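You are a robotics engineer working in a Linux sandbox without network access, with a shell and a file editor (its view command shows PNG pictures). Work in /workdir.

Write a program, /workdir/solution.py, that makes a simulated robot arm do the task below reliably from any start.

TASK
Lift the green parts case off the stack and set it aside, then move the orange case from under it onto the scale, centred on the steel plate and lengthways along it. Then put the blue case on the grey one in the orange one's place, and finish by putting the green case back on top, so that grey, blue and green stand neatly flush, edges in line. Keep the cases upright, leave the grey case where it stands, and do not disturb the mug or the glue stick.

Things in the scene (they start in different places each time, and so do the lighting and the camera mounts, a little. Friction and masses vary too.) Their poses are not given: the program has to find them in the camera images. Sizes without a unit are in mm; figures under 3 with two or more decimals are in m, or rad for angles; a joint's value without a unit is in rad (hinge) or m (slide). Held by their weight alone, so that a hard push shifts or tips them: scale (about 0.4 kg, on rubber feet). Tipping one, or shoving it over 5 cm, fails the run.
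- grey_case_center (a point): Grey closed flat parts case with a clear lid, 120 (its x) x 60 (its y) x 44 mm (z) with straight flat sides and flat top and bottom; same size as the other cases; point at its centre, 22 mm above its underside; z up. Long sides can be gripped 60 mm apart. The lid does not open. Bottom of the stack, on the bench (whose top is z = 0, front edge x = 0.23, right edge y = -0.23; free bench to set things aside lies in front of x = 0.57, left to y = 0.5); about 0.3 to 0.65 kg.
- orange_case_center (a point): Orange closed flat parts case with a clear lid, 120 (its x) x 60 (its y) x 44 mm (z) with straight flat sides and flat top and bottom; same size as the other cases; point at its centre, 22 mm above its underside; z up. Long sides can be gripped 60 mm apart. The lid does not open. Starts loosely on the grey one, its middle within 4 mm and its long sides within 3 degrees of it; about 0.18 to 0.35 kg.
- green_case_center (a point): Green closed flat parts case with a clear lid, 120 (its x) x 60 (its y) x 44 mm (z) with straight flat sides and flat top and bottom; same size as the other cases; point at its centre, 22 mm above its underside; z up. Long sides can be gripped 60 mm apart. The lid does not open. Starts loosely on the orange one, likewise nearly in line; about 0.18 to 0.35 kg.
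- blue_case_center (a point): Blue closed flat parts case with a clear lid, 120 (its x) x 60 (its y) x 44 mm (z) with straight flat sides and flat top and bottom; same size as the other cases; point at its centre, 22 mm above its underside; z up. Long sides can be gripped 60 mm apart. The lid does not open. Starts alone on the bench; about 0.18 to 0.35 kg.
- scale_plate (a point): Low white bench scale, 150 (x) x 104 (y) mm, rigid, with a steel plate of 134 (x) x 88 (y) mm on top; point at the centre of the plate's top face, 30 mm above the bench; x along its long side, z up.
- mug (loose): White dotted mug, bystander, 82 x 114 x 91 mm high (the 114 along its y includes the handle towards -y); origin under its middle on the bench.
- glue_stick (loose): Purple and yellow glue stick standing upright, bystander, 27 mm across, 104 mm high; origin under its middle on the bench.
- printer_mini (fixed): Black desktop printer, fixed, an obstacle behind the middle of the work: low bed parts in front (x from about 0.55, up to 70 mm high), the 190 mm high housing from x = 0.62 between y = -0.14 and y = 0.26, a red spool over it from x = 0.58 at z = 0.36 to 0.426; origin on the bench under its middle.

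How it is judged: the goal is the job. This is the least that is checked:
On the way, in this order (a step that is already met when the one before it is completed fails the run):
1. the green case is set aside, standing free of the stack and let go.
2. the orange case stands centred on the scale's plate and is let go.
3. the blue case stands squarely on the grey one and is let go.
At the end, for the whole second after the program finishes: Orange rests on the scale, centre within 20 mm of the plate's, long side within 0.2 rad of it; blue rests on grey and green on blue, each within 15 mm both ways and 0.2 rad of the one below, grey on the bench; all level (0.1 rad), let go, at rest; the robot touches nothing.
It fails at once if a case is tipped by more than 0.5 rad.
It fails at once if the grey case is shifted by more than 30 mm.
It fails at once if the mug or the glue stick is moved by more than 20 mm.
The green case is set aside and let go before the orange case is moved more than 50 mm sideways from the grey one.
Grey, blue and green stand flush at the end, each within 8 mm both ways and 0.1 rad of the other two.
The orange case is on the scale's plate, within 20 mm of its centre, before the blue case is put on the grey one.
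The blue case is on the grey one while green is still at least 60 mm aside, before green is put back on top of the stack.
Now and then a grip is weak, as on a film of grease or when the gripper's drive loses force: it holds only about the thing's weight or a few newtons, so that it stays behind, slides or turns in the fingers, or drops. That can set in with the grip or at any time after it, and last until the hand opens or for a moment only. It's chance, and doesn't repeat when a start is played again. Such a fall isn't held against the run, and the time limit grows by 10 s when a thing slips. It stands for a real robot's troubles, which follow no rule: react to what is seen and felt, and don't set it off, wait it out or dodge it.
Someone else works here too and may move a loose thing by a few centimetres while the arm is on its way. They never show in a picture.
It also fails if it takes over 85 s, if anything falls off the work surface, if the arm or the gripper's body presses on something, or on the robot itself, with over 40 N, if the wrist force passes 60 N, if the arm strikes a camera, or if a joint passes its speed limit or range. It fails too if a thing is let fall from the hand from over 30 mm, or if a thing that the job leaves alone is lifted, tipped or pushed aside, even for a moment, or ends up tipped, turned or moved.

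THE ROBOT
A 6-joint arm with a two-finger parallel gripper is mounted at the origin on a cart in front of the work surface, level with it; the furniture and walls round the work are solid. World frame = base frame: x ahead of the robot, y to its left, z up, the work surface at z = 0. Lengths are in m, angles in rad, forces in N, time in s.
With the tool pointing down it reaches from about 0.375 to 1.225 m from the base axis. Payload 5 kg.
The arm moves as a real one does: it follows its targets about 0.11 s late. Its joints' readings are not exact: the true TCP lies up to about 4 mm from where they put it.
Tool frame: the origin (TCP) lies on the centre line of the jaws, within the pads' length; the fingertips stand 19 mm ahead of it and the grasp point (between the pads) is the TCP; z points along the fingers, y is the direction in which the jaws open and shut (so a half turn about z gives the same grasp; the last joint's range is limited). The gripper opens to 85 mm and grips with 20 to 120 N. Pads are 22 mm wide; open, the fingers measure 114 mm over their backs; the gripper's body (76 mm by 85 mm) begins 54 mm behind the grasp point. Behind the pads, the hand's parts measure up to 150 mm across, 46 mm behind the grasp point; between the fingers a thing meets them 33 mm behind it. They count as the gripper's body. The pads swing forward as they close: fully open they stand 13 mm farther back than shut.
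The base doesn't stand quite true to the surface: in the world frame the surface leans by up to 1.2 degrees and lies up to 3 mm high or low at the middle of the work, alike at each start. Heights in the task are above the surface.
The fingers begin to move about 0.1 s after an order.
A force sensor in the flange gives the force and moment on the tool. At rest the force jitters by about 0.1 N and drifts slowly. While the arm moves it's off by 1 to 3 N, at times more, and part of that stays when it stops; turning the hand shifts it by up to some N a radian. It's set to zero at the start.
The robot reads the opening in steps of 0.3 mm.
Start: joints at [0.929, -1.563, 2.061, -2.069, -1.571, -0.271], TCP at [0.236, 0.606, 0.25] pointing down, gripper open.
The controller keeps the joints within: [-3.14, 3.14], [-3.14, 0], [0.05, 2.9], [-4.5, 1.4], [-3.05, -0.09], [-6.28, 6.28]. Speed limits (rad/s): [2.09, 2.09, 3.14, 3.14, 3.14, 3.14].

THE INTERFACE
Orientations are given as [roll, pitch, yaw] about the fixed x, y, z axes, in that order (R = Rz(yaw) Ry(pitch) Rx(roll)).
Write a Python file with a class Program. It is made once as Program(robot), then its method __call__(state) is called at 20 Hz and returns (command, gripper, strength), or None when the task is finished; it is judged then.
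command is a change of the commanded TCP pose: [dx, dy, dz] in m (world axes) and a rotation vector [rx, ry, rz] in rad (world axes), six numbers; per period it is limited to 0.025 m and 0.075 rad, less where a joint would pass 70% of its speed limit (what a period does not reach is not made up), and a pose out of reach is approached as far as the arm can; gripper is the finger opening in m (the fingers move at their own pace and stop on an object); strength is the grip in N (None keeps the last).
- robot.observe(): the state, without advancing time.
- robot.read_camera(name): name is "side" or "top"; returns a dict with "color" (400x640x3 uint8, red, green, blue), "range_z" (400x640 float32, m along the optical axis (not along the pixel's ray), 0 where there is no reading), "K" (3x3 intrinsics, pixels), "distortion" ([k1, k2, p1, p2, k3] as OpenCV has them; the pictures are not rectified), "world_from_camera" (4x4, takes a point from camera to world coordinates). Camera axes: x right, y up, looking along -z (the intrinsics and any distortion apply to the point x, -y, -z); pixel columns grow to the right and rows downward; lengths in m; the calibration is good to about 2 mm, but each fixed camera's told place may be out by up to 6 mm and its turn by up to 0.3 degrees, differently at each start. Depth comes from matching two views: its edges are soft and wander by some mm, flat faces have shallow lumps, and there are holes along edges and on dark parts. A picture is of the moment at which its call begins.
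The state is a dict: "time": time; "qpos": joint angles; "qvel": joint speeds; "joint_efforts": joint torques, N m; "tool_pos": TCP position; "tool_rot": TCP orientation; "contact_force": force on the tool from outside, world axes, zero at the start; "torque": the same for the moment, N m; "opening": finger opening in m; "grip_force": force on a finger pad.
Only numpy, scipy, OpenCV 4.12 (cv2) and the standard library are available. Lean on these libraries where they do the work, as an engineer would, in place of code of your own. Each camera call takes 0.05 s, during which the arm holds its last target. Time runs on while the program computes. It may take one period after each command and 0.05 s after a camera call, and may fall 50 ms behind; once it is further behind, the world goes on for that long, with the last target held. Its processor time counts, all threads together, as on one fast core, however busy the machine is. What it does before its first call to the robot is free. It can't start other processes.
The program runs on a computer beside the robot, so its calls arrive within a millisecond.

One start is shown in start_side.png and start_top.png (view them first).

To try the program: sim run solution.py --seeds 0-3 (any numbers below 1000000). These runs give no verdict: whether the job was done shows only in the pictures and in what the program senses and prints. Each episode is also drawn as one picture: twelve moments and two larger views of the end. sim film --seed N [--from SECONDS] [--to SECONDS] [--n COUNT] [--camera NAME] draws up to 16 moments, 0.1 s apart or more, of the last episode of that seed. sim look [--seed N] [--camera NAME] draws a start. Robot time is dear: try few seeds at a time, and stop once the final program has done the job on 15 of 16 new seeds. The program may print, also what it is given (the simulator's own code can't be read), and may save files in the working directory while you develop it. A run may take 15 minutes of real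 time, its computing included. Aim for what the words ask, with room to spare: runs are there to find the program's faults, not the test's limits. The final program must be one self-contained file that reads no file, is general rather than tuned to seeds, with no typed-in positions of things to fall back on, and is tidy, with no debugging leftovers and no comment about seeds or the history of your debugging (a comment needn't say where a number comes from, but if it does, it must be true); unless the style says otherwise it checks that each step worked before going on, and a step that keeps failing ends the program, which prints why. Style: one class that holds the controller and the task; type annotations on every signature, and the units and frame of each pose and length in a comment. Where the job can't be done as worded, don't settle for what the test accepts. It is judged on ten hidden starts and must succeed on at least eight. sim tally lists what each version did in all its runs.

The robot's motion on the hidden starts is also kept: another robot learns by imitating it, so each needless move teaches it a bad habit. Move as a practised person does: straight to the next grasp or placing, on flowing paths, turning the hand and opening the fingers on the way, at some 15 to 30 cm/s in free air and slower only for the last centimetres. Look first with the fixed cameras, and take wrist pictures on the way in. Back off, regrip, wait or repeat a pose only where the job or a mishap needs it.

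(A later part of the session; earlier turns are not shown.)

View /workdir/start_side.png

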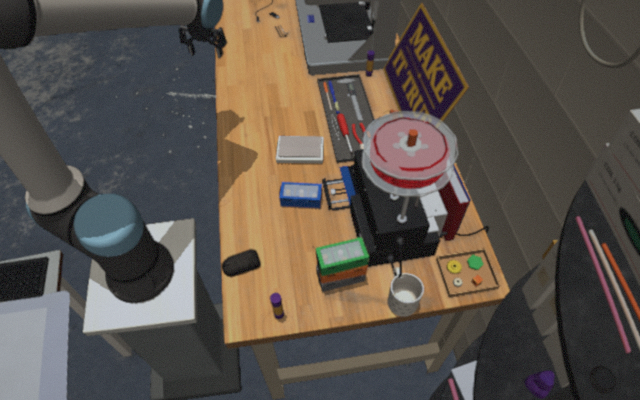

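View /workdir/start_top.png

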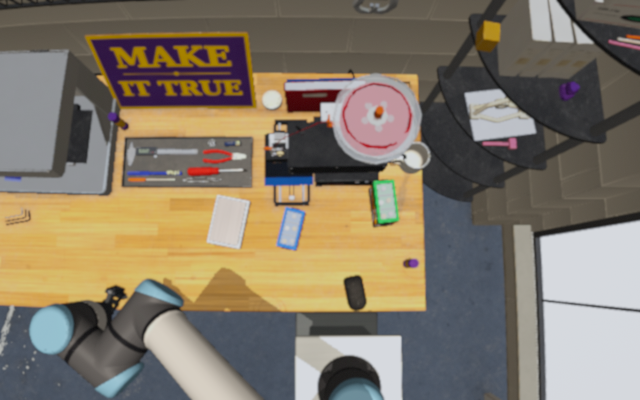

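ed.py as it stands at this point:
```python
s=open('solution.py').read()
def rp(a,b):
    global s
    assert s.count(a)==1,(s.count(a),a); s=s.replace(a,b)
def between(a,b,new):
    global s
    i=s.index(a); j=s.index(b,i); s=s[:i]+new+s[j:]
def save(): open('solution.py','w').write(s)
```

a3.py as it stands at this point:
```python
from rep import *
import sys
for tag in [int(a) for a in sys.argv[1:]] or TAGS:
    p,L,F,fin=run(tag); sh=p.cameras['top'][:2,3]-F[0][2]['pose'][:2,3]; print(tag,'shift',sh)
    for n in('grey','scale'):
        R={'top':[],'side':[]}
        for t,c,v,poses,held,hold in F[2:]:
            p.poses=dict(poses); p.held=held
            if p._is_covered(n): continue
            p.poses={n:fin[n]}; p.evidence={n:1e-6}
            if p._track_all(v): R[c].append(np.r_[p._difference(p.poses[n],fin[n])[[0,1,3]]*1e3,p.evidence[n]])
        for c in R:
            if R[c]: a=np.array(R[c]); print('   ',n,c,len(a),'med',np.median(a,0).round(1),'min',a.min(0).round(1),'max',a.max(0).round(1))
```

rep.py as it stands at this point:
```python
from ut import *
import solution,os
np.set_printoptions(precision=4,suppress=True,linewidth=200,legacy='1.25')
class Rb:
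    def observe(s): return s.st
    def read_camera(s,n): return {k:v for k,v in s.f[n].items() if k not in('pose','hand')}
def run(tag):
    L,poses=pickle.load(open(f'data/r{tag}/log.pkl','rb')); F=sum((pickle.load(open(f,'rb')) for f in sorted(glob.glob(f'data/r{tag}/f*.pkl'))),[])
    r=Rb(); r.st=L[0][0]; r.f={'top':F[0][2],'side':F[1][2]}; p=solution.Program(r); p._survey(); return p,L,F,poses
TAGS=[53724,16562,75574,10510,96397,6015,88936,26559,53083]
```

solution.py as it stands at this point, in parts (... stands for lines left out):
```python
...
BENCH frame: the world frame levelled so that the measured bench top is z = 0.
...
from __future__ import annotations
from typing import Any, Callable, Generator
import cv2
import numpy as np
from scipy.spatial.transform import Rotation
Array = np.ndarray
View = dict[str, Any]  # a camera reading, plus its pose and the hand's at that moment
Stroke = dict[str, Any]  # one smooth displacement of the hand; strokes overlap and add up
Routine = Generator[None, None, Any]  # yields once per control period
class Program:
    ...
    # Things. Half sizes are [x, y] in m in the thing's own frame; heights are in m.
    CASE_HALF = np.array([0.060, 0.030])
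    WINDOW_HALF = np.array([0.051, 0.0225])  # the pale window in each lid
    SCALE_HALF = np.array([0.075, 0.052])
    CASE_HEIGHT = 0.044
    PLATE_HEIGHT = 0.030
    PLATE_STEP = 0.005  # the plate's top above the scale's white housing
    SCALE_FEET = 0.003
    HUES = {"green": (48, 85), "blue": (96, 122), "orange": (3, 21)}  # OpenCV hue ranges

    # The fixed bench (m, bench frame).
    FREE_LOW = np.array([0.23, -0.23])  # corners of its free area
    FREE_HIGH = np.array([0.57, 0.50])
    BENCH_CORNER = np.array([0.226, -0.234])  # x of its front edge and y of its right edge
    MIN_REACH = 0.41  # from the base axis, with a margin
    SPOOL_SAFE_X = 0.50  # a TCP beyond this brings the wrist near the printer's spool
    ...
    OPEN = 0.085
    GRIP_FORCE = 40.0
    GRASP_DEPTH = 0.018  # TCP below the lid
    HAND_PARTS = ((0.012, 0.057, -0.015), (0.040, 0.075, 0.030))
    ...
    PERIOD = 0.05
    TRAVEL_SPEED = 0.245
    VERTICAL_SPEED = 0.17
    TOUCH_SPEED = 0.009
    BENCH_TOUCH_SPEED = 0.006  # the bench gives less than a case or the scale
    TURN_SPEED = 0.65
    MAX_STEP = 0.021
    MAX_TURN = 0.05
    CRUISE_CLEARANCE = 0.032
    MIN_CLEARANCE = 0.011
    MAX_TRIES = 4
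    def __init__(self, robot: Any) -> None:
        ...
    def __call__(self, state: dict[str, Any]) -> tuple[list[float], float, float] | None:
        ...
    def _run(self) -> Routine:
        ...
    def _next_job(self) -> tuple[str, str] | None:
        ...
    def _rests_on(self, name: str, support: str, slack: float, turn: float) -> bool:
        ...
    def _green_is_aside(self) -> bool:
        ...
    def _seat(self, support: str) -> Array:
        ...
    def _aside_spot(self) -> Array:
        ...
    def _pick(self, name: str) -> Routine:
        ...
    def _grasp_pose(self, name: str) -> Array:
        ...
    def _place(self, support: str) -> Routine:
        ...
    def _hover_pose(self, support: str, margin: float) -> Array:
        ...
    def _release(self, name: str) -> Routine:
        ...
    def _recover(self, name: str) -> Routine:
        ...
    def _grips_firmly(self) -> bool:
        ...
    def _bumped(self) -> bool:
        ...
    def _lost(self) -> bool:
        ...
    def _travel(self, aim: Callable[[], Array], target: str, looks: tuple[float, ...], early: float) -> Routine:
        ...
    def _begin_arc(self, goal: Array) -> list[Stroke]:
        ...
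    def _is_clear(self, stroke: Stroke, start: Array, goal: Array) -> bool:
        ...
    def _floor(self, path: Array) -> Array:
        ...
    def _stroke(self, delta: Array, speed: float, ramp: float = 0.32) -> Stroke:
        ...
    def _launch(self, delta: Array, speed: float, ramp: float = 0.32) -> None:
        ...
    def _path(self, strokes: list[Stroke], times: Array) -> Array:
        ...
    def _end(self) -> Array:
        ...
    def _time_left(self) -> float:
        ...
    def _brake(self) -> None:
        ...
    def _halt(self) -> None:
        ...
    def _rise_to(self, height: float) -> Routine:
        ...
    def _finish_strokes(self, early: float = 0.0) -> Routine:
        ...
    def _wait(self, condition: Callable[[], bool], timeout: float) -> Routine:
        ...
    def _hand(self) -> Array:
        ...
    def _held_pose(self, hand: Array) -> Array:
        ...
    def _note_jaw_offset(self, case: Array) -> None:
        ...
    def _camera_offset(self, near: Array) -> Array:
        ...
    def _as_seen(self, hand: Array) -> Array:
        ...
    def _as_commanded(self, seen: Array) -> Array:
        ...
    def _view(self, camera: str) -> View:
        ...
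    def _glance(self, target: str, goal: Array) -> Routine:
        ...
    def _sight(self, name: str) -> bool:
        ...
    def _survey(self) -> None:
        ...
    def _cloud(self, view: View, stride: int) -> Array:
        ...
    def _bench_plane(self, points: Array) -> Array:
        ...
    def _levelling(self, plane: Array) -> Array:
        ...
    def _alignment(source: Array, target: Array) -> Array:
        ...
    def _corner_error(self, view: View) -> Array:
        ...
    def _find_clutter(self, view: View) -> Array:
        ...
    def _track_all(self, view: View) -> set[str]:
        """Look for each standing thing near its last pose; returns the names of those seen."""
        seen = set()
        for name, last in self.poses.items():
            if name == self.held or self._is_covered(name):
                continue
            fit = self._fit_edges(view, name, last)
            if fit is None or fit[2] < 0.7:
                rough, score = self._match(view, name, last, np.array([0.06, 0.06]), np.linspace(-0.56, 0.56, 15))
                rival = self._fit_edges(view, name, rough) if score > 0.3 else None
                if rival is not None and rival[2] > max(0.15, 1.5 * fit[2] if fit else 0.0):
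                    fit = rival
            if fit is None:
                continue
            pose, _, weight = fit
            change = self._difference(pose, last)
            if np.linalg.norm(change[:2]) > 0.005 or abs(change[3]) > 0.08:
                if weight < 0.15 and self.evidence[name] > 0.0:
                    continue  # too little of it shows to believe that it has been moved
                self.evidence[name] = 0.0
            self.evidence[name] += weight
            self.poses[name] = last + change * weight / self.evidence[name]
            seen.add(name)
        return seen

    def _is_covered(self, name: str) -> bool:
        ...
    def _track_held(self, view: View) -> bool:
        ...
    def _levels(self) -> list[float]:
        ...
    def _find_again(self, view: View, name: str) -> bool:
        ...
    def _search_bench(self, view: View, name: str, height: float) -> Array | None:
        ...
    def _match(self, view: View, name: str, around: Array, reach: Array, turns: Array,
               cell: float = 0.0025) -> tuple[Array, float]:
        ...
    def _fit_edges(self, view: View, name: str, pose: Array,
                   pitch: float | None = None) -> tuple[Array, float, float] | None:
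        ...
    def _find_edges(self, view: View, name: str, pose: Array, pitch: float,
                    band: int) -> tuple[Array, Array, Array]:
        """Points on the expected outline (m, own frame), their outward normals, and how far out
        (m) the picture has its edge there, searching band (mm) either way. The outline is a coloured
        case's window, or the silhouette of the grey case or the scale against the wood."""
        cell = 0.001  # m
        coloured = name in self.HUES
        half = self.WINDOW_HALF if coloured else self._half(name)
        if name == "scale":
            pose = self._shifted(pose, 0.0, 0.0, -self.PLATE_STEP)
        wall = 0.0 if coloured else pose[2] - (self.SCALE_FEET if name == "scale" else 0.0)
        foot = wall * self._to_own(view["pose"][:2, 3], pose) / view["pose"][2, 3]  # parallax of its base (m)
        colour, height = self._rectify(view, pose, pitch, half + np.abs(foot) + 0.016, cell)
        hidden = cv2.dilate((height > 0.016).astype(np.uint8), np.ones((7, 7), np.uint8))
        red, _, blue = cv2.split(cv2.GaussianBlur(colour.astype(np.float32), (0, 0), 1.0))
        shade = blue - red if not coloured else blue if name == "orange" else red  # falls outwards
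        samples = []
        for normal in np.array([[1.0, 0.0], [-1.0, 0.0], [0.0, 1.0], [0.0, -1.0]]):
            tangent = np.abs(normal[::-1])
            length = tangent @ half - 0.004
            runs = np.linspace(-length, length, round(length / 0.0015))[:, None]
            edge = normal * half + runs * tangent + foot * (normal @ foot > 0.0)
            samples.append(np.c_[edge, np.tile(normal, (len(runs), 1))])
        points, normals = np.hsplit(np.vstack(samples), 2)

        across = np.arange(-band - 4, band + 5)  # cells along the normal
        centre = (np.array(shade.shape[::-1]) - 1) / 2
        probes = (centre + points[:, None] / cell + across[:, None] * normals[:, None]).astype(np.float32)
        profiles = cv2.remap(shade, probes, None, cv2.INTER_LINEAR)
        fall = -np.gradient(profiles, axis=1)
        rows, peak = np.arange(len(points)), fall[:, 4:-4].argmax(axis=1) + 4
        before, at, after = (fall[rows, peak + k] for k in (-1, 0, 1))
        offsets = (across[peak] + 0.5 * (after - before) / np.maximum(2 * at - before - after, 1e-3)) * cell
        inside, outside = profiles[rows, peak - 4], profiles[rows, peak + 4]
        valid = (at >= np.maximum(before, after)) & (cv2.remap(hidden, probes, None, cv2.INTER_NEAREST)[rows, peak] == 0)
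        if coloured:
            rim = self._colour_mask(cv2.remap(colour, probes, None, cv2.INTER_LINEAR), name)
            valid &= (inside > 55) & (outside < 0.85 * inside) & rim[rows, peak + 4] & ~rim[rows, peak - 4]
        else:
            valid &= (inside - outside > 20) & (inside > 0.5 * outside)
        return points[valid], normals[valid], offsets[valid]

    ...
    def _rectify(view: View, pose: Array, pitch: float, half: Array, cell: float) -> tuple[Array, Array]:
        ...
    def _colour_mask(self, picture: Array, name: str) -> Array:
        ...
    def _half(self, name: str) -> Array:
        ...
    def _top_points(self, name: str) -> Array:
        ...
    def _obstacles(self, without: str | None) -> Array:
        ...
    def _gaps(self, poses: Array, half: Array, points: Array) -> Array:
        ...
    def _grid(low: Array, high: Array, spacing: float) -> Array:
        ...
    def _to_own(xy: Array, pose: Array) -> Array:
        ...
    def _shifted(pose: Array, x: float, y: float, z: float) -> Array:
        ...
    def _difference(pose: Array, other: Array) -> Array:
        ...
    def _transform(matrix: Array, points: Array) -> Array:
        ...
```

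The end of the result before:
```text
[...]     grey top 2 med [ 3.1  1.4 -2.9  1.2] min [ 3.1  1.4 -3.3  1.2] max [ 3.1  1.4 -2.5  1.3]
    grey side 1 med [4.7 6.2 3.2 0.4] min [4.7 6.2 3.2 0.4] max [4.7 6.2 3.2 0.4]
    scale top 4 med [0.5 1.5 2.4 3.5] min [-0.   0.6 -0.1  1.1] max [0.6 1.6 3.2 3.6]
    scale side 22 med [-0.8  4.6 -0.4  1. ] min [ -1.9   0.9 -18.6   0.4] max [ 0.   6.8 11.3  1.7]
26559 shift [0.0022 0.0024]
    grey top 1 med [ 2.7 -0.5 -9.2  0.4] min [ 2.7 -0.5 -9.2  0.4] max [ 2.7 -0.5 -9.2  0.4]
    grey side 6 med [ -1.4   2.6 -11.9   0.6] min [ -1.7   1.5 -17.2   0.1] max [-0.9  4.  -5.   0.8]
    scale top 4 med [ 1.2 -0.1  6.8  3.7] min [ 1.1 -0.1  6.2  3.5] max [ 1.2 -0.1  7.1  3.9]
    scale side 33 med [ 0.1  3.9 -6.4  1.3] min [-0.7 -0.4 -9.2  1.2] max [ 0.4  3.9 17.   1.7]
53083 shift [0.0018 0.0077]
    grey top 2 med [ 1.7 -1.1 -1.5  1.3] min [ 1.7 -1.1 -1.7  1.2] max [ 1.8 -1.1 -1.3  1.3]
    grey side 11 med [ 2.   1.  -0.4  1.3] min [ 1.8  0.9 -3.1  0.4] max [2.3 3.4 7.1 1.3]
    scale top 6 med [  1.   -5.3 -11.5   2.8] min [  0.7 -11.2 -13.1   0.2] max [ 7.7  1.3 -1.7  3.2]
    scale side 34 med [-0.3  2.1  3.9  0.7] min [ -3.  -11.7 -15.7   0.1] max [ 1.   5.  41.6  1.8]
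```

```bash
cd /workdir; cat > a4.py <<'E'
from rep import *
cols=[]
for tag in TAGS:
    p,L,F,fin=run(tag); col_=[]
    for n,cam in(('grey','top'),('grey','side'),('scale','side')):
        best=max(((p._match(v,n,fin[n],np.array([.005,.005]),np.zeros(1))[1],i) for i,(t,c,v,poses,held,hold) in enumerate(F) if c==cam and i>1))
        v=F[best[1]][2]; col,h=p._rectify(v,fin[n],0,np.array([.084,.084 if n=='scale' else .07]),.0008)
        d=np.clip((col[...,2]-col[...,0].astype(float))*1.5+200,0,255).astype('u1')
        for im in(col[...,::-1].copy(),cv2.cvtColor(d,8)):
            c0=np.array(im.shape[1::-1])//2
            for hf in([p._half(n)]+[p.WINDOW_HALF]*(n=='grey')):
                for sx in(-1,0,1):
                    for sy in(-1,0,1): cv2.circle(im,tuple((c0+np.round(hf*[sx,sy]/.0008)).astype(int)),1,(0,0,255),-1)
            col_.append(im[::-1])
    cols.append(np.vstack(col_))
cv2.imwrite('pics/a.png',np.hstack(cols))
E
python3 a4.py
```

View /workdir/pics/a.png

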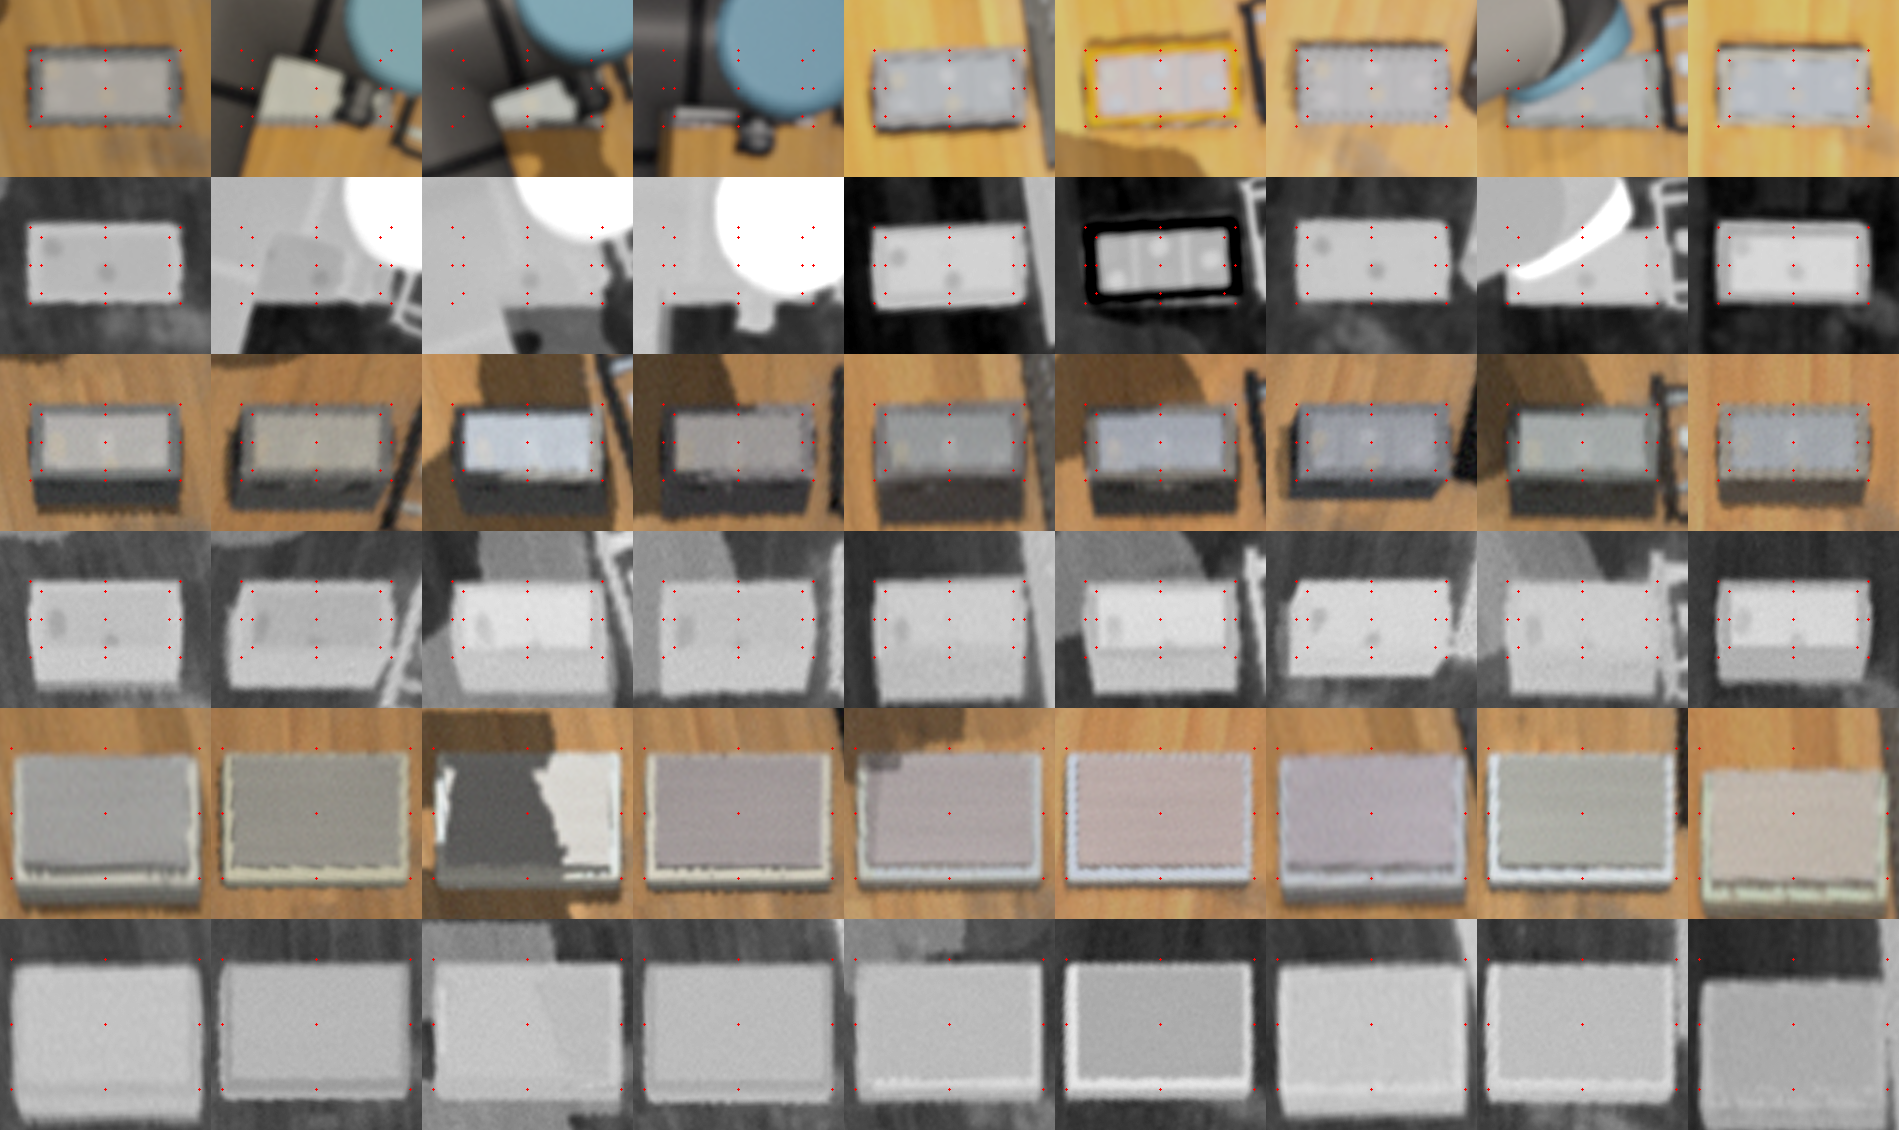

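```bash
cd /workdir; cat > e2.py <<'E'
from ed import *
between("        wall = 0.0 if coloured","        colour, height = self._rectify(view, pose, pitch, half + np.abs",'''        wall = 0.0 if coloured else pose[2] - self.FEET
        eye = self._to_own(view["pose"][:2, 3], pose)
        parallax = wall / view["pose"][2, 3]  # its base shows this share of the way towards the camera
''')
rp("half + np.abs(foot) + 0.016","half + parallax * np.abs(eye) + 0.016")
rp('''            edge = normal * half + runs * tangent + foot * (normal @ foot > 0.0)
''','''            edge = normal * half + runs * tangent
            if normal @ (eye - edge[0]) > 0.0:  # this side faces the camera: its base is the outline
                edge += parallax * (eye - edge)
''')
rp("    SCALE_FEET = 0.003\n","    FEET = 0.003  # where a side wall's outline ends above the bench\n")
save()
E
python3 e2.py; cat > a5.py <<'E'
from rep import *
def edges(p,v,n,pose):
    P,N,O=p._find_edges(v,n,pose,0,7); return np.array([np.median(O[N@d>.5])*1e3 if (N@d>.5).sum()>8 else np.nan for d in([1,0],[-1,0],[0,1],[0,-1])]).round(1)
import warnings; warnings.simplefilter('ignore')
for n in('grey','scale'):
  for tag in TAGS:
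    p,L,F,fin=run(tag); o=[]
    for cam in('top','side'):
        E=[edges(p,v,n,fin[n]) for t,c,v,poses,held,hold in F[2:] if c==cam and p._match(v,n,fin[n],np.array([.005,.005]),np.zeros(1))[1]>.7]
        o.append((len(E),np.nanmedian(E,0).round(1) if E else None,np.nanstd(E,0).round(1) if len(E)>2 else None))
    print(n,tag,fin[n][[1,3]].round(2),*o[0][:2],'|',*o[1])
E
python3 a5.py
```

```text
grey 53724 [-0.09 -0.23] 2 [ 0.8 -1.2 -0.5 -0.2] | 10 [1.4 1.4 0.6 0.2] [0.1 0.2 0.1 0.5]
grey 16562 [0.15 0.32] 0 None | 6 [ 1.4  1.   0.7 -0.4] [0.2 0.3 0.3 0.1]
Traceback (most recent call last):
  File "/workdir/a5.py", line 7, in <module>
    p,L,F,fin=run(tag); o=[]
              ~~~^^^^^
  File "/workdir/rep.py", line 9, in run
    r=Rb(); r.st=L[0][0]; r.f={'top':F[0][2],'side':F[1][2]}; p=solution.Program(r); p._survey(); return p,L,F,poses
                                                                                     ~~~~~~~~~^^
  File "/workdir/solution.py", line 479, in _survey
    raise RuntimeError(f"neither camera shows the {name} item")
RuntimeError: neither camera shows the scale item
```

```bash
cd /workdir; sed -i 's/def run(tag):/def run(tag,survey=True):/; s/p._survey();/survey and p._survey();/' rep.py; sed -i 's/run(tag)/run(tag,False)/' a5.py; python3 a5.py
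```

```text
grey 53724 [-0.09 -0.23] 2 [ 0.8 -1.2 -0.5 -0.2] | 10 [1.4 1.4 0.6 0.2] [0.1 0.2 0.1 0.5]
grey 16562 [0.15 0.32] 0 None | 6 [ 1.4  1.   0.7 -0.4] [0.2 0.3 0.3 0.1]
grey 75574 [ 0.16 -0.3 ] 0 None | 6 [ 1.5  0.8 -0.3  0.6] [1.6 0.4 1.1 0.1]
grey 10510 [0.14 0.04] 0 None | 6 [1.5 0.3 0.4 0. ] [0.8 0.2 0.5 0.1]
grey 96397 [ 0.37 -0.16] 2 [ 1.   0.4  2.2 -3.6] | 3 [ 1.4  1.   2.6 -0.4] [0.1 0.  0.1 0.1]
grey 6015 [ 0.16 -0.15] 0 None | 6 [ 2.   0.8  0.2 -0.4] [0.3 0.3 0.7 0.2]
grey 88936 [-0.09  0.28] 2 [ 2.5 -1.6  0.4 -1.7] | 10 [ 3.2 -3.   1.4 -2.1] [0.2 0.1 0.1 0.1]
grey 26559 [ 0.16 -0.1 ] 0 None | 6 [nan 1.4 0.2 0.3] [nan 0.2 0.2 0.2]
grey 53083 [-0.12  0.02] 2 [ 1.4  0.2 -1.  -0.1] | 10 [1.7 0.1 1.  1.6] [0.1 0.1 0.3 0.4]
scale 53724 [ 0.38 -0.25] 2 [1.4 1.4 1.3 0.5] | 5 [ 0.3  0.6 -0.1 -0.1] [0.1 0.1 0.1 0.3]
scale 16562 [-0.15 -0.06] 1 [ 0.5  1.6  1.9 -0.7] | 15 [ 0.3  2.3 -0.8 -3.1] [0.1 0.1 0.1 0. ]
scale 75574 [-0.12 -0.26] 1 [ nan  nan  4.5 -1.1] | 15 [1.  0.6 4.2 3.9] [0.  0.8 1.5 2.4]
scale 10510 [-0.12 -0.2 ] 1 [ 0.7  0.7  1.  -0.4] | 15 [ 1.1  0.8 -0.9 -1.9] [0.  0.1 0.1 0. ]
scale 96397 [-0.08 -0.2 ] 1 [0.4 0.5 0.2 0.1] | 16 [-0.6  0.  -0.4 -3.2] [0.  0.3 0.1 0.1]
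scale 6015 [-0.13  0.18] 2 [ 0.9  0.9 -0.3  0.7] | 15 [-0.4 -0.5 -0.2 -3.5] [0.1 0.1 0.1 0.1]
scale 88936 [ 0.41 -0.26] 2 [ 0.6  1.5  0.6 -1.6] | 4 [-0.9  0.8  0.6 -3.3] [0.  0.  0.  0.2]
scale 26559 [-0.09  0.01] 1 [1.4 0.2 0.7 0.2] | 14 [-1.4  0.9 -0.7 -2.8] [0.1 0.  0.1 0.1]
scale 53083 [ 0.39 -0.08] 3 [ 0.2 -0.9  nan  nan] | 6 [ nan -0.1  nan  nan] [nan  0. nan nan]
```

```bash
cd /workdir; cat > e3.py <<'E'
from ed import *
rp('''        shade = blue - red if not coloured else blue if name == "orange" else red  # falls outwards
''','''        if coloured:  # the shade falls outwards across the edge
            shade = blue if name == "orange" else red
        else:  # shadows on the wood leave this ratio alone
            shade = (blue - red) / (blue + red + 10.0)
''')
rp("(inside - outside > 20) & (inside > 0.5 * outside)","(inside - outside > 0.12) & (outside < -0.15)")
rp("pose[2] - self.FEET",'pose[2] - (self.SCALE_FEET if name == "scale" else 0.0)')
rp("    FEET = 0.003  # where a side wall's outline ends above the bench\n","    SCALE_FEET = 0.006  # the housing's lower edge above the bench\n")
rp("good = misfit < 0.0015","good = misfit < (0.0015 if name in self.HUES else 0.0025)")
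save()
E
python3 e3.py; python3 a5.py; python3 a3.py
```

```text
grey 53724 [-0.09 -0.23] 2 [ 1.  -2.2 -1.5 -0.5] | 10 [ 1.   0.8  0.4 -2.7] [0.  0.3 0.1 0.2]
grey 16562 [0.15 0.32] 0 None | 6 [ 1.4 -2.2  0.4 -3.7] [0.1 0.3 0.4 0.1]
grey 75574 [ 0.16 -0.3 ] 0 None | 6 [-1.6  0.1 -0.6 -1.9] [0.3 0.8 1.8 0.1]
grey 10510 [0.14 0.04] 0 None | 6 [ 1.2 -0.4  0.4 -3.9] [0.4 0.2 1.4 0.3]
grey 96397 [ 0.37 -0.16] 2 [ 1.2  0.   2.5 -5.2] | 3 [ 0.8  0.2  2.5 -5.8] [0.  0.  0.2 0. ]
grey 6015 [ 0.16 -0.15] 0 None | 6 [-0.2  0.2 -0.3 -5. ] [0.2 0.4 1.  0.1]
grey 88936 [-0.09  0.28] 2 [ 2.7 -1.9 -0.8 -1.4] | 10 [ 3.7 -5.2  1.2 -4.8] [0.2 0.2 0.1 0.1]
grey 26559 [ 0.16 -0.1 ] 0 None | 6 [ nan  0.9 -0.2 -4.2] [nan 0.4 0.5 0.4]
grey 53083 [-0.12  0.02] 2 [ 1.4 -0.3 -2.3  0.2] | 10 [ 1.3 -0.5  1.  -2.2] [0.1 0.  0.5 0.1]
scale 53724 [ 0.38 -0.25] 2 [1.9 1.8 2.1 0.4] | 5 [0.4 1.  1.  0.5] [0.1 0.  0.1 0.1]
scale 16562 [-0.15 -0.06] 1 [0.9 1.3 1.6 0. ] | 15 [ 0.6  1.6 -0.3 -2.5] [0.  0.  0.1 0. ]
scale 75574 [-0.12 -0.26] 1 [ nan  nan  5.1 -1.6] | 15 [ 1.   0.2  5.  -5.9] [0.  0.  1.5 1.5]
scale 10510 [-0.12 -0.2 ] 1 [1.2 0.8 1.3 0.1] | 15 [ 1.   0.8 -0.2 -1.6] [0.  0.1 0.1 0. ]
scale 96397 [-0.08 -0.2 ] 1 [0.9 0.8 0.7 0.7] | 16 [-0.   0.1  0.2 -3.2] [0.  0.2 0.1 0.1]
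scale 6015 [-0.13  0.18] 2 [1.4 1.3 0.2 1.3] | 15 [ 0.1 -0.4  0.3 -3.2] [0.  0.  0.1 0. ]
scale 88936 [ 0.41 -0.26] 2 [ 1.2  1.8  1.2 -1. ] | 4 [-0.4  1.1  1.3 -1.6] [0.  0.  0.  0.1]
scale 26559 [-0.09  0.01] 1 [2.9 0.7 1.2 0.8] | 14 [ 0.4  1.   0.  -2.2] [0.  0.  0.1 0. ]
scale 53083 [ 0.39 -0.08] 3 [ 1.6 -0.3  nan  nan] | 6 [nan  0. nan nan] [nan  0. nan nan]
53724 shift [0.0009 0.0003]
    grey top 2 med [ 1.4 -0.8  4.   1.8] min [ 1.4 -0.9  3.5  1.8] max [ 1.5 -0.8  4.5  1.8]
    grey side 11 med [ 0.5  1.1 -0.8  1.7] min [ 0.3  1.  -2.9  0.4] max [1.3 2.4 5.4 1.8]
    scale top 4 med [0.2 0.9 0.1 3.9] min [-1.   0.9  0.   1.2] max [0.2 2.4 0.5 3.9]
    scale side 21 med [-0.3 -0.2 -1.9  1.7] min [-1.  -0.6 -7.4  0.2] max [ 0.3  1.1 12.9  3.9]
16562 shift [0.0025 0.0009]
    grey top 2 med [ 1.3 -0.1 -3.4  0.1] min [ 1.2 -0.6 -7.8  0.1] max [1.4 0.4 1.  0.2]
    grey side 11 med [  1.2   2.4 -15.3   1.5] min [ -0.4  -0.5 -65.3   0. ] max [ 2.9  4.1 24.3  1.6]
    scale top 4 med [-0.1  0.8 -2.4  3.9] min [-0.1  0.7 -2.8  3.9] max [-0.1  0.8 -2.1  3.9]
    scale side 33 med [-0.3  2.5 -0.6  2. ] min [-0.8  1.1 -4.3  1.6] max [-0.   2.6  2.5  3.9]
75574 shift [-0.0044  0.0004]
    grey top 2 med [-0.7 -1.7  8.   0.1] min [ -1.1  -2.2 -21.6   0.1] max [-0.3 -1.1 37.6  0.1]
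    grey side 8 med [ -0.6   0.9 -10.3   1.4] min [ -1.1  -0.6 -37.2   0.3] max [-0.2  2.5 10.4  1.7]
    scale top 4 med [-0.6 -0.6 -6.8  2.7] min [-16.1  -0.7 -11.2   2.4] max [-0.5  7.8  0.9  3.9]
    scale side 33 med [ 0.8  1.3 -2.2  2.1] min [-15.8   0.8  -8.5   1.5] max [1.  9.9 2.1 3.9]
10510 shift [0.0004 0.0064]
    grey side 8 med [ 0.6  2.3 10.9  1.2] min [0.1 1.6 4.3 0.2] max [ 1.4  4.1 68.8  1.7]
    scale top 3 med [ 0.4  0.5 -2.1  3.8] min [ 0.3  0.5 -2.1  3.8] max [ 0.4  0.6 -1.   3.9]
    scale side 33 med [ 0.5  1.5 -1.9  2.1] min [  0.3 -20.8  -8.4   1.2] max [13.1  1.6  1.   3.9]
96397 shift [0.0055 0.0044]
    grey top 3 med [ 1.2  3.7 12.2  1.4] min [ 1.2  2.1 11.4  0.5] max [ 1.5  3.8 34.6  1.4]
    grey side 11 med [ 0.9  3.7 19.   0.3] min [ -5.8   1.8 -19.6   0.1] max [ 1.9  5.9 43.8  1. ]
    scale top 5 med [-0.   0.1  3.1  3.5] min [-0.2 -0.   1.2  0.3] max [1.2 0.6 3.7 3.9]
    scale side 34 med [0.3 3.1 3.  1.9] min [0.1 1.6 1.  1.4] max [0.6 3.4 4.6 3.9]
6015 shift [0.0034 0.004 ]
    grey side 8 med [0.6 3.3 5.1 0.8] min [  0.1  -0.2 -18.6   0.2] max [ 1.1  5.1 35.   1.1]
    scale top 5 med [ 0.2 -0.6  3.1  3.9] min [ 0.2 -0.6  3.   3.8] max [ 0.2 -0.6  3.3  3.9]
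    scale side 32 med [-0.2  3.2  0.9  1.6] min [-0.4  1.6 -1.7  1.3] max [-0.   3.3  1.9  3.9]
88936 shift [-0.0016  0.0014]
    grey top 2 med [2.1 1.1 2.4 1.8] min [2.1 1.1 2.4 1.8] max [2.1 1.1 2.4 1.8]
    grey side 11 med [  3.7   4.4 -15.5   1.1] min [  3.1   4.2 -18.5   0.5] max [ 3.9  5.9 16.8  1.2]
    scale top 4 med [-0.   1.2 -0.5  3.9] min [-0.8  1.2 -1.4  1.1] max [-0.   1.5  0.4  3.9]
    scale side 23 med [-0.3  1.6  4.5  1.5] min [ -0.4   1.1 -10.8   0.5] max [0.2 2.2 8.8 3.9]
26559 shift [0.002  0.0024]
    grey top 1 med [ 0.7 -1.1 -4.3  0.4] min [ 0.7 -1.1 -4.3  0.4] max [ 0.7 -1.1 -4.3  0.4]
    grey side 7 med [-0.5  2.4 -2.2  0.5] min [ -1.3   0.5 -12.4   0.3] max [ 9.8  4.4 15.6  1. ]
    scale top 4 med [-0.4  0.2 10.4  2.5] min [-0.4  0.2  9.4  2.4] max [-0.4  0.3 10.7  2.5]
    scale side 33 med [-0.6  2.2 -1.   1.6] min [-1.   1.1 -9.1  1.4] max [-0.3  2.3  3.5  3.6]
53083 shift [0.0019 0.0079]
    grey top 2 med [ 1.  -1.2 -0.9  1.8] min [ 1.  -1.3 -1.5  1.8] max [ 1.  -1.2 -0.4  1.8]
    grey side 11 med [ 0.9  1.5 -3.9  1.8] min [ 0.6  1.4 -7.5  0.5] max [1.  2.6 4.3 1.8]
    scale top 6 med [-0.4 -5.2 -8.4  2.8] min [ -0.5 -11.5 -10.9   0.2] max [ 6.2  2.  -0.2  3. ]
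    scale side 34 med [-0.6  1.2  3.8  1.1] min [ -0.9 -11.3 -13.5   0.1] max [ 0.7  1.8 22.2  2.9]
```

```bash
cd /workdir; cat > e4.py <<'E'
from ed import *
between("        red, _, blue = cv2.split","        samples = []","")
between("        across = np.arange(-band","        return points[valid]",'''        across = np.arange(-band - 6, band + 7)  # cells along the normal
        centre = (np.array(hidden.shape[::-1]) - 1) / 2
        probes = (centre + points[:, None] / cell + across[:, None] * normals[:, None]).astype(np.float32)
        profiles = cv2.remap(cv2.GaussianBlur(colour.astype(np.float32), (0, 0), 1.0), probes, None, cv2.INTER_LINEAR)
        red, blue = profiles[..., 0], profiles[..., 2]
        shade = {"green": red, "blue": red, "orange": blue}.get(name, blue - red)  # falls outwards
        fall = -np.gradient(shade, axis=1)
        rows, peak = np.arange(len(points)), fall[:, 6:-6].argmax(axis=1) + 6
        before, at, after = (fall[rows, peak + k] for k in (-1, 0, 1))
        offsets = (across[peak] + 0.5 * (after - before) / np.maximum(2 * at - before - after, 1e-3)) * cell
        inside, outside = shade[rows, peak - 4], shade[rows, peak + 4]
        valid = at >= np.maximum(before, after)
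        valid &= cv2.remap(hidden, probes, None, cv2.INTER_NEAREST)[rows, peak] == 0
        if coloured:
            rim = self._colour_mask(profiles.astype(np.uint8), name)
            valid &= (inside > 55) & (outside < 0.85 * inside) & rim[rows, peak + 4] & ~rim[rows, peak - 4]
        else:
            warmth = (red - blue) / (red + blue + 10.0)  # a shadow's edge leaves this ratio alone
            valid &= (inside - outside > 20) & (warmth[rows, peak + 4] - warmth[rows, peak - 6] > 0.15)
''')
rp('(self.SCALE_FEET if name == "scale" else 0.0)','self.WALL_FOOT[name]')
rp("    SCALE_FEET = 0.006  # the housing's lower edge above the bench\n",'    WALL_FOOT = {"grey": 0.003, "scale": 0.007}  # height at which the side walls look to end\n')
rp('''            if np.linalg.norm(change[:2]) > 0.005 or abs(change[3]) > 0.08:
                if weight < 0.15 and self.evidence[name] > 0.0:''','''            if np.linalg.norm(change[:2]) > 0.007 or abs(change[3]) > 0.1:
                if weight < (0.15 if name in self.HUES else 0.5) and self.evidence[name] > 0.0:''')
save()
E
python3 e4.py; cat > a6.py <<'E'
from rep import *
import sys
for tag in [int(a) for a in sys.argv[1:]] or TAGS:
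    p,L,F,fin=run(tag); mine={n:F[2][3][n] for n in('grey','scale')}; ev={n:0. for n in mine}; R=[]
    for t,c,v,poses,held,hold in F[2:]:
        for n in mine:
            p.poses=dict(poses); p.held=held
            if p._is_covered(n): continue
            p.poses={n:mine[n]}; p.evidence={n:ev[n]}
            if p._track_all(v):
                d=p._difference(p.poses[n],mine[n])
                if np.linalg.norm(d[:2])>.004: print('     jump',round(t,1),c,n,d,round(p.evidence[n],2))
                if n=='grey':
                    f=p._fit_edges(v,n,p.poses[n])
                    if f: R.append(f'{c[0]}{(p._difference(f[0],fin[n])[[0,1,3]]*1e3).round().astype(int)}{f[2]:.1f}'.replace('  ',' ').replace('  ',' '))
                mine[n]=p.poses[n]; ev[n]=p.evidence[n]
    print(tag,{n:((p._difference(mine[n],fin[n])[[0,1,3]]*1e3).round(1).tolist(),round(ev[n],1)) for n in mine},'\n   ',*R)
E
python3 a6.py
```

```text
53724 {'grey': ([0.6, 0.4, -0.5], 21.1), 'scale': ([-0.2, -1.1, 0.3], 41.3)} 
    t[1 0 2]1.8 t[1 0 2]1.8 s[ 0 1 -3]1.8 s[ 0 1 -1]1.7 s[ 0 1 -2]1.8 s[ 0 1 -1]1.6 s[0 1 0]1.8 s[ 0 1 -1]1.8 s[ 0 1 -2]1.8 s[ 0 1 -1]1.7 s[0 1 0]1.5 s[1 1 1]1.7 s[ 1 1 -1]0.4
     jump 8.2 side grey [-0.0036  0.0037  0.      0.0554] 0.24
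16562 {'grey': ([0.1, 0.7, -3.0], 11.2), 'scale': ([-0.8, 0.9, -0.5], 99.4)} 
    s[-1 2 36]0.2 s[ 1 0 -24]0.1 s[2 1 1]0.2 t[ 1 -1 -7]0.1 t[ 0 3 -50]0.2 s[ 0 1 -2]1.7 s[ 0 1 -2]1.6 s[ 0 1 -4]1.7 s[ 0 1 -2]1.7 s[ 0 1 -2]1.6 s[ 0 1 -7]1.7 s[ 0 0 -4]0.6
     jump 8.9 side scale [ 0.0164 -0.0089  0.      0.0038] 3.9
75574 {'grey': ([-0.8, -0.4, -4.1], 10.6), 'scale': ([0.7, 1.0, -2.8], 50.3)} 
    s[ -3 -4 -92]0.2 t[ 1 -2 16]0.1 s[-1 0 -7]1.7 s[-1 0 -4]1.8 s[0 0 1]1.4 s[-1 0 2]1.7 s[-1 0 -6]1.4 s[-1 -1 -1]1.8 s[-1 0 -8]0.6
     jump 3.2 side scale [-0.0126  0.0214  0.     -0.0036] 3.9
10510 {'grey': ([0.4, 0.1, 17.2], 11.0), 'scale': ([0.2, -0.2, -2.2], 90.4)} 
    s[ 0 1 42]0.2 s[ 1 0 18]0.1 s[ 0 0 19]1.8 s[ 0 0 19]1.8 s[ 1 0 15]1.8 s[ 1 0 18]1.8 s[ 0 0 15]1.4 s[ 0 0 17]1.5 s[0 0 9]0.6
96397 {'grey': ([0.5, 2.0, 39.6], 11.2), 'scale': ([-0.2, 0.7, 0.1], 108.6)} 
    s[ 1 1 52]0.3 s[ 1 0 76]0.1 s[ 0 2 35]0.8 s[ 0 2 40]1.8 s[ 0 2 37]1.7 t[ 1 3 34]1.8 s[ 1 1 49]0.1 s[ 1 1 63]0.2 s[ 1 1 67]0.3 t[ 0 3 34]1.8 s[ 1 1 60]0.5 t[ 1 2 38]0.6 s[ 1 2 37]0.4 s[ 1 2 39]0.5 s[ 0 2 39]0.3
     jump 8.2 side grey [ 0.001  -0.0044  0.     -0.0918] 0.24
6015 {'grey': ([1.0, 0.2, 23.4], 10.4), 'scale': ([-0.2, 0.8, 2.2], 99.7)} 
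    s[-1 0 9]0.2 s[ 1 0 20]1.7 s[ 1 0 27]1.6 s[ 1 0 22]1.7 s[ 1 1 22]1.7 s[ 1 0 25]1.5 s[ 2 0 27]1.5 s[ 0 1 32]0.4
88936 {'grey': ([2.4, 2.4, 0.8], 20.6), 'scale': ([-0.5, 0.4, 1.4], 50.1)} 
    t[ 2 2 -2]1.8 t[ 2 2 -3]1.8 s[2 3 2]1.7 s[2 3 0]1.7 s[3 3 2]1.7 s[3 3 2]1.7 s[3 3 3]1.7 s[2 3 3]1.7 s[2 3 2]1.7 s[3 3 1]1.7 s[3 3 2]1.7 s[3 2 0]1.5 s[3 3 2]0.5
26559 {'grey': ([-1.2, -0.1, -13.2], 8.4), 'scale': ([-0.7, 0.3, -0.3], 86.1)} 
    s[-1 3 43]0.1 s[-1 1 -2]0.1 s[-1 0 -8]1.2 s[ -1 0 -21]1.2 s[ -1 0 -13]1.2 t[ 0 -1 -4]0.4 s[ -1 0 -20]1.3 s[-2 0 -8]1.2 s[ -1 0 -16]1.2 s[ -2 0 -16]0.4
     jump 12.4 top scale [ 0.0073  0.0139  0.     -0.0014] 0.83
53083 {'grey': ([0.7, 0.4, -1.1], 17.7), 'scale': ([-0.5, -0.9, 0.2], 21.9)} 
    t[ 1 0 -7]1.8 t[ 1 0 -6]1.8 s[1 1 1]1.4 s[ 1 1 -1]1.3 s[ 1 0 -1]1.4 s[ 1 1 -1]1.2 s[ 1 0 -2]1.4 s[1 1 1]1.2 s[ 1 0 -4]1.5 s[1 1 2]1.3 s[1 1 6]1.3 s[1 1 0]1.6 s[0 1 1]0.5
```

```bash
cd /workdir; cat solution.py devtail.py > dev.py; sim run dev.py --seeds 9-16 | cut -c1-230 | grep -v drawn
```

```text
seed 9: ran (24.28 s, 0.08 s of it while the program computed)
  peaks (forces smoothed over 0.04 s; joint_speed as a share of its limit): {'wrist_N': 15.72, 'joint_speed': 0.29}; upsets: ['scale was moved 22 mm at 8.5 s']
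  printed:
    3.23 pick green True [ 0.4778  0.1502  0.132  -0.0091] [-0.0001  0.018   0.    ] jaw 0.6 1
    5.53 place bench True dz -0.0 fz 14.2
    7.73 pick orange True [0.4757 0.1491 0.088  0.01  ] [-0.0001  0.018   0.    ] jaw 0.6 2
    8.73 MOVED scale [-0.0192 -0.0107  0.     -0.001 ]
    9.98 place scale True dz 1.5 fz 5.5
    13.43 pick blue True [0.4947 0.3914 0.044  0.15  ] [-0.0003  0.0179  0.    ] jaw 0.4 3
    13.88 SLID [-0.0006  0.0134 -0.0511] 0.0179
    14.28 SLID [-0.0006  0.0128 -0.0694] 0.0179
    14.58 SLID [-0.0005  0.0127 -0.0689] 0.0179
    14.78 SLID [-0.0008  0.0121 -0.0775] 0.0179
    17.43 place grey True dz -5.2 fz 4.4
    17.63 RECOVER blue [0.4771 0.1461 0.0649 0.0067]
    17.83 found [0.4762 0.1467 0.088  0.0034]
    19.93 pick green True [ 0.342   0.2949  0.044  -0.0172] [-0.0022  0.018   0.    ] jaw 2.5 4
    22.03 place blue True dz 0.4 fz 9.2
    Done: orange is on the scale; grey, blue and green stand flush.
    22.98 END tag 99151 pics 40 o/s [ 0.2 -1.4 -8.4] b/g [-0.9 -0.2 -1.1] g/b [ 1.2  0.2 -0.7] g/g [ 0.2  0.  -1.8]
seed 10: ran (22.79 s, 0.09 s of it while the program computed)
  peaks (forces smoothed over 0.04 s; joint_speed as a share of its limit): {'wrist_N': 11.91, 'joint_speed': 0.29}
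  printed:
    4.29 pick green True [ 0.5133 -0.1147  0.132  -0.1788] [0.0006 0.0179 0.    ] jaw 1.0 1
    6.59 place bench True dz -0.7 fz 10.5
    8.64 pick orange True [ 0.5149 -0.1158  0.088  -0.1321] [0.0003 0.018  0.    ] jaw 0.9 2
    12.14 place scale True dz -1.8 fz 4.7
    14.49 pick blue True [ 0.475   0.1491  0.044  -0.1204] [0.0002 0.0179 0.    ] jaw 0.7 3
    16.59 place grey True dz 1.5 fz 10.4
    18.64 pick green True [ 0.4881  0.0276  0.044  -0.1786] [0.    0.018 0.   ] jaw 1.0 4
    20.54 place blue True dz 0.9 fz 8.7
    Done: orange is on the scale; grey, blue and green stand flush.
    21.49 END tag 29115 pics 39 o/s [ 0.8 -3.   0.4] b/g [-0.3 -0.2 -4. ] g/b [-0.2 -0.2 -6.2] g/g [ -0.4  -0.4 -10.2]
seed 11: ran (21.55 s, 0.15 s of it while the program computed)
  peaks (forces smoothed over 0.04 s; joint_speed as a share of its limit): {'wrist_N': 12.5, 'joint_speed': 0.33}
  printed:
    3.24 pick green True [0.4685 0.1471 0.132  0.1036] [-0.0004  0.0179  0.    ] jaw -0.9 1
    5.54 place bench True dz -0.3 fz 8.1
    7.69 pick orange True [0.4698 0.1472 0.088  0.125 ] [-0.0004  0.018   0.    ] jaw -1.3 2
    9.74 place scale True dz 1.0 fz 7.9
    12.99 pick blue True [ 0.5218  0.3644  0.044  -0.166 ] [-0.001  0.018  0.   ] jaw -0.7 3
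    15.04 place grey True dz 0.4 fz 10.8
    17.19 pick green True [0.3419 0.2788 0.044  0.1093] [-0.0008  0.018   0.    ] jaw -1.0 4
    19.24 place blue True dz 0.7 fz 10.0
    Done: orange is on the scale; grey, blue and green stand flush.
    20.19 END tag 37652 pics 38 o/s [ 1.3 -0.6 -0.5] b/g [ 0.6 -0.2  4. ] g/b [ 0.9 -0.1 -3.9] g/g [ 1.4 -0.3  0.1]
seed 12: ran (21.99 s, 0.14 s of it while the program computed)
  peaks (forces smoothed over 0.04 s; joint_speed as a share of its limit): {'wrist_N': 16.04, 'joint_speed': 0.29}
  printed:
    3.17 pick green True [0.4726 0.1563 0.132  0.4087] [0.0005 0.0179 0.    ] jaw -1.1 1
    3.42 WEAK 13.5 0.0598
    3.67 weak over 49.3 0.0585
    4.03 SLID [ 0.0049 -0.0065  0.0059] 0.0179
    4.47 SLID [ 0.0052 -0.0063  0.0105] 0.0179
    4.67 SLID [ 0.0053 -0.0061  0.0106] 0.0179
    5.72 place bench True dz 23.9 fz 13.3
    7.83 pick orange True [0.4718 0.1594 0.088  0.3549] [-0.0001  0.018   0.    ] jaw -0.6 2
    9.88 place scale True dz 0.7 fz 13.6
    13.28 pick blue True [0.4893 0.3977 0.044  0.154 ] [0.0005 0.0179 0.    ] jaw -1.7 3
    15.43 place grey True dz 0.5 fz 13.1
    17.52 pick green True [0.3303 0.2541 0.044  0.3902] [0.    0.018 0.   ] jaw -0.9 4
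    19.68 place blue True dz -0.3 fz 9.2
    Done: orange is on the scale; grey, blue and green stand flush.
    20.62 END tag 4795 pics 38 o/s [0.4 1.1 1.2] b/g [-0.2 -0.5 -3.2] g/b [-0.5 -0.1 -1.6] g/g [-0.6 -0.6 -4.8]
seed 13: ran (21.89 s, 0.09 s of it while the program computed)
  peaks (forces smoothed over 0.04 s; joint_speed as a share of its limit): {'wrist_N': 12.47, 'joint_speed': 0.31}; upsets: ['scale was moved 32 mm at 2.3 s']
  printed:
    2.39 MOVED scale [-0.0155 -0.0269  0.     -0.0031]
    3.14 pick green True [ 0.5187  0.3672  0.132  -0.0789] [0.0001 0.0179 0.    ] jaw 2.0 1
    5.49 place bench True dz 0.1 fz 10.9
    7.69 pick orange True [ 0.5166  0.3658  0.088  -0.0898] [0.0002 0.018  0.    ] jaw 1.6 2
    9.64 place scale True dz 0.9 fz 5.2
    12.19 pick blue True [ 0.5309 -0.1156  0.044   0.0651] [-0.0003  0.018   0.    ] jaw -0.6 3
    15.39 place grey True dz -0.2 fz 6.9
    17.54 pick green True [ 0.3299  0.3954  0.044  -0.0785] [-0.0003  0.018   0.    ] jaw 3.6 4
    19.64 place blue True dz 0.2 fz 9.6
    Done: orange is on the scale; grey, blue and green stand flush.
    20.59 END tag 4434 pics 38 o/s [-0.3 -0.2  0.9] b/g [-0.2 -0.3  1. ] g/b [ 0.1  0.9 -0.8] g/g [-0.1  0.6  0.3]
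seed 14: ran (21.76 s, 0.16 s of it while the program computed)
  peaks (forces smoothed over 0.04 s; joint_speed as a share of its limit): {'wrist_N': 15.06, 'joint_speed': 0.32}
  printed:
    3.53 pick green True [ 0.4731  0.1853  0.132  -0.328 ] [0.    0.018 0.   ] jaw 2.4 1
    5.68 place bench True dz -0.1 fz 10.8
    7.78 pick orange True [ 0.4704  0.1823  0.088  -0.3179] [0.0001 0.018  0.    ] jaw 2.5 2
    10.08 place scale True dz 0.3 fz 6.4
    13.43 pick blue True [ 0.4902  0.3668  0.044  -0.3196] [0.0001 0.018  0.    ] jaw 3.3 3
    15.48 place grey True dz -0.1 fz 14.3
    17.48 pick green True [ 0.4274  0.0539  0.044  -0.3242] [0.    0.018 0.   ] jaw 2.6 4
    19.43 place blue True dz 0.4 fz 11.0
    Done: orange is on the scale; grey, blue and green stand flush.
    20.38 END tag 65742 pics 40 o/s [ 0.4 -0.8 -1.5] b/g [ 0.3 -0.   1.1] g/b [ 0.3 -0.1 -0.7] g/g [ 0.6 -0.1  0.5]
seed 15: ran (21.78 s, 0.08 s of it while the program computed)
  peaks (forces smoothed over 0.04 s; joint_speed as a share of its limit): {'wrist_N': 16.81, 'joint_speed': 0.37}
  printed:
    3.48 pick green True [ 0.5229  0.4017  0.132  -0.3437] [-0.0007  0.0179  0.    ] jaw 1.4 1
    5.73 place bench True dz -0.5 fz 14.5
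    7.88 pick orange True [ 0.524   0.3997  0.088  -0.3231] [-0.0004  0.018   0.    ] jaw 1.2 2
    11.03 place scale True dz 0.5 fz 13.4
    13.28 pick blue True [0.4844 0.1296 0.044  0.2439] [-0.0015  0.018   0.    ] jaw -0.7 3
    14.73 SLID [-0.0014  0.0146 -0.0186] 0.018
    15.58 place grey True dz 0.6 fz 5.9
    17.68 pick green True [ 0.4035  0.2807  0.044  -0.3401] [-0.0009  0.018   0.    ] jaw 1.8 4
    18.73 SLID [-0.0026  0.014  -0.0073] 0.018
    19.53 place blue True dz 0.7 fz 10.1
    Done: orange is on the scale; grey, blue and green stand flush.
    20.48 END tag 26034 pics 38 o/s [ 1.  -0.8  0.3] b/g [ 1.4 -0.2  0.3] g/b [  0.8   0.7 -16.8] g/g [  2.3   0.5 -16.5]
seed 16: ran (22.67 s, 0.07 s of it while the program computed)
  peaks (forces smoothed over 0.04 s; joint_speed as a share of its limit): {'wrist_N': 16.6, 'joint_speed': 0.29}; upsets: ['scale was moved 20 mm at 8.5 s']
  printed:
    3.47 pick green True [ 0.4664  0.1717  0.132  -0.2624] [-0.0002  0.0179  0.    ] jaw 1.2 1
    5.67 place bench True dz 0.8 fz 14.8
    7.97 pick orange True [ 0.4684  0.17    0.088  -0.2376] [-0.0003  0.018   0.    ] jaw 1.1 2
    8.67 MOVED scale [ 0.0195 -0.004   0.     -0.0007]
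    10.32 place scale True dz -0.2 fz 9.3
    13.72 pick blue True [0.5183 0.373  0.044  0.0033] [-0.0004  0.0179  0.    ] jaw 0.6 3
    15.87 place grey True dz -0.1 fz 13.3
    18.12 pick green True [ 0.3307  0.3319  0.044  -0.2729] [-0.0016  0.018   0.    ] jaw 2.3 4
    20.42 place blue True dz -0.5 fz 10.3
    Done: orange is on the scale; grey, blue and green stand flush.
    21.37 END tag 67391 pics 38 o/s [ 0.7 -0.9  3.8] b/g [0.4 0.  1.1] g/b [0.1 0.1 2.1] g/g [0.5 0.1 3.2]
8 run
```

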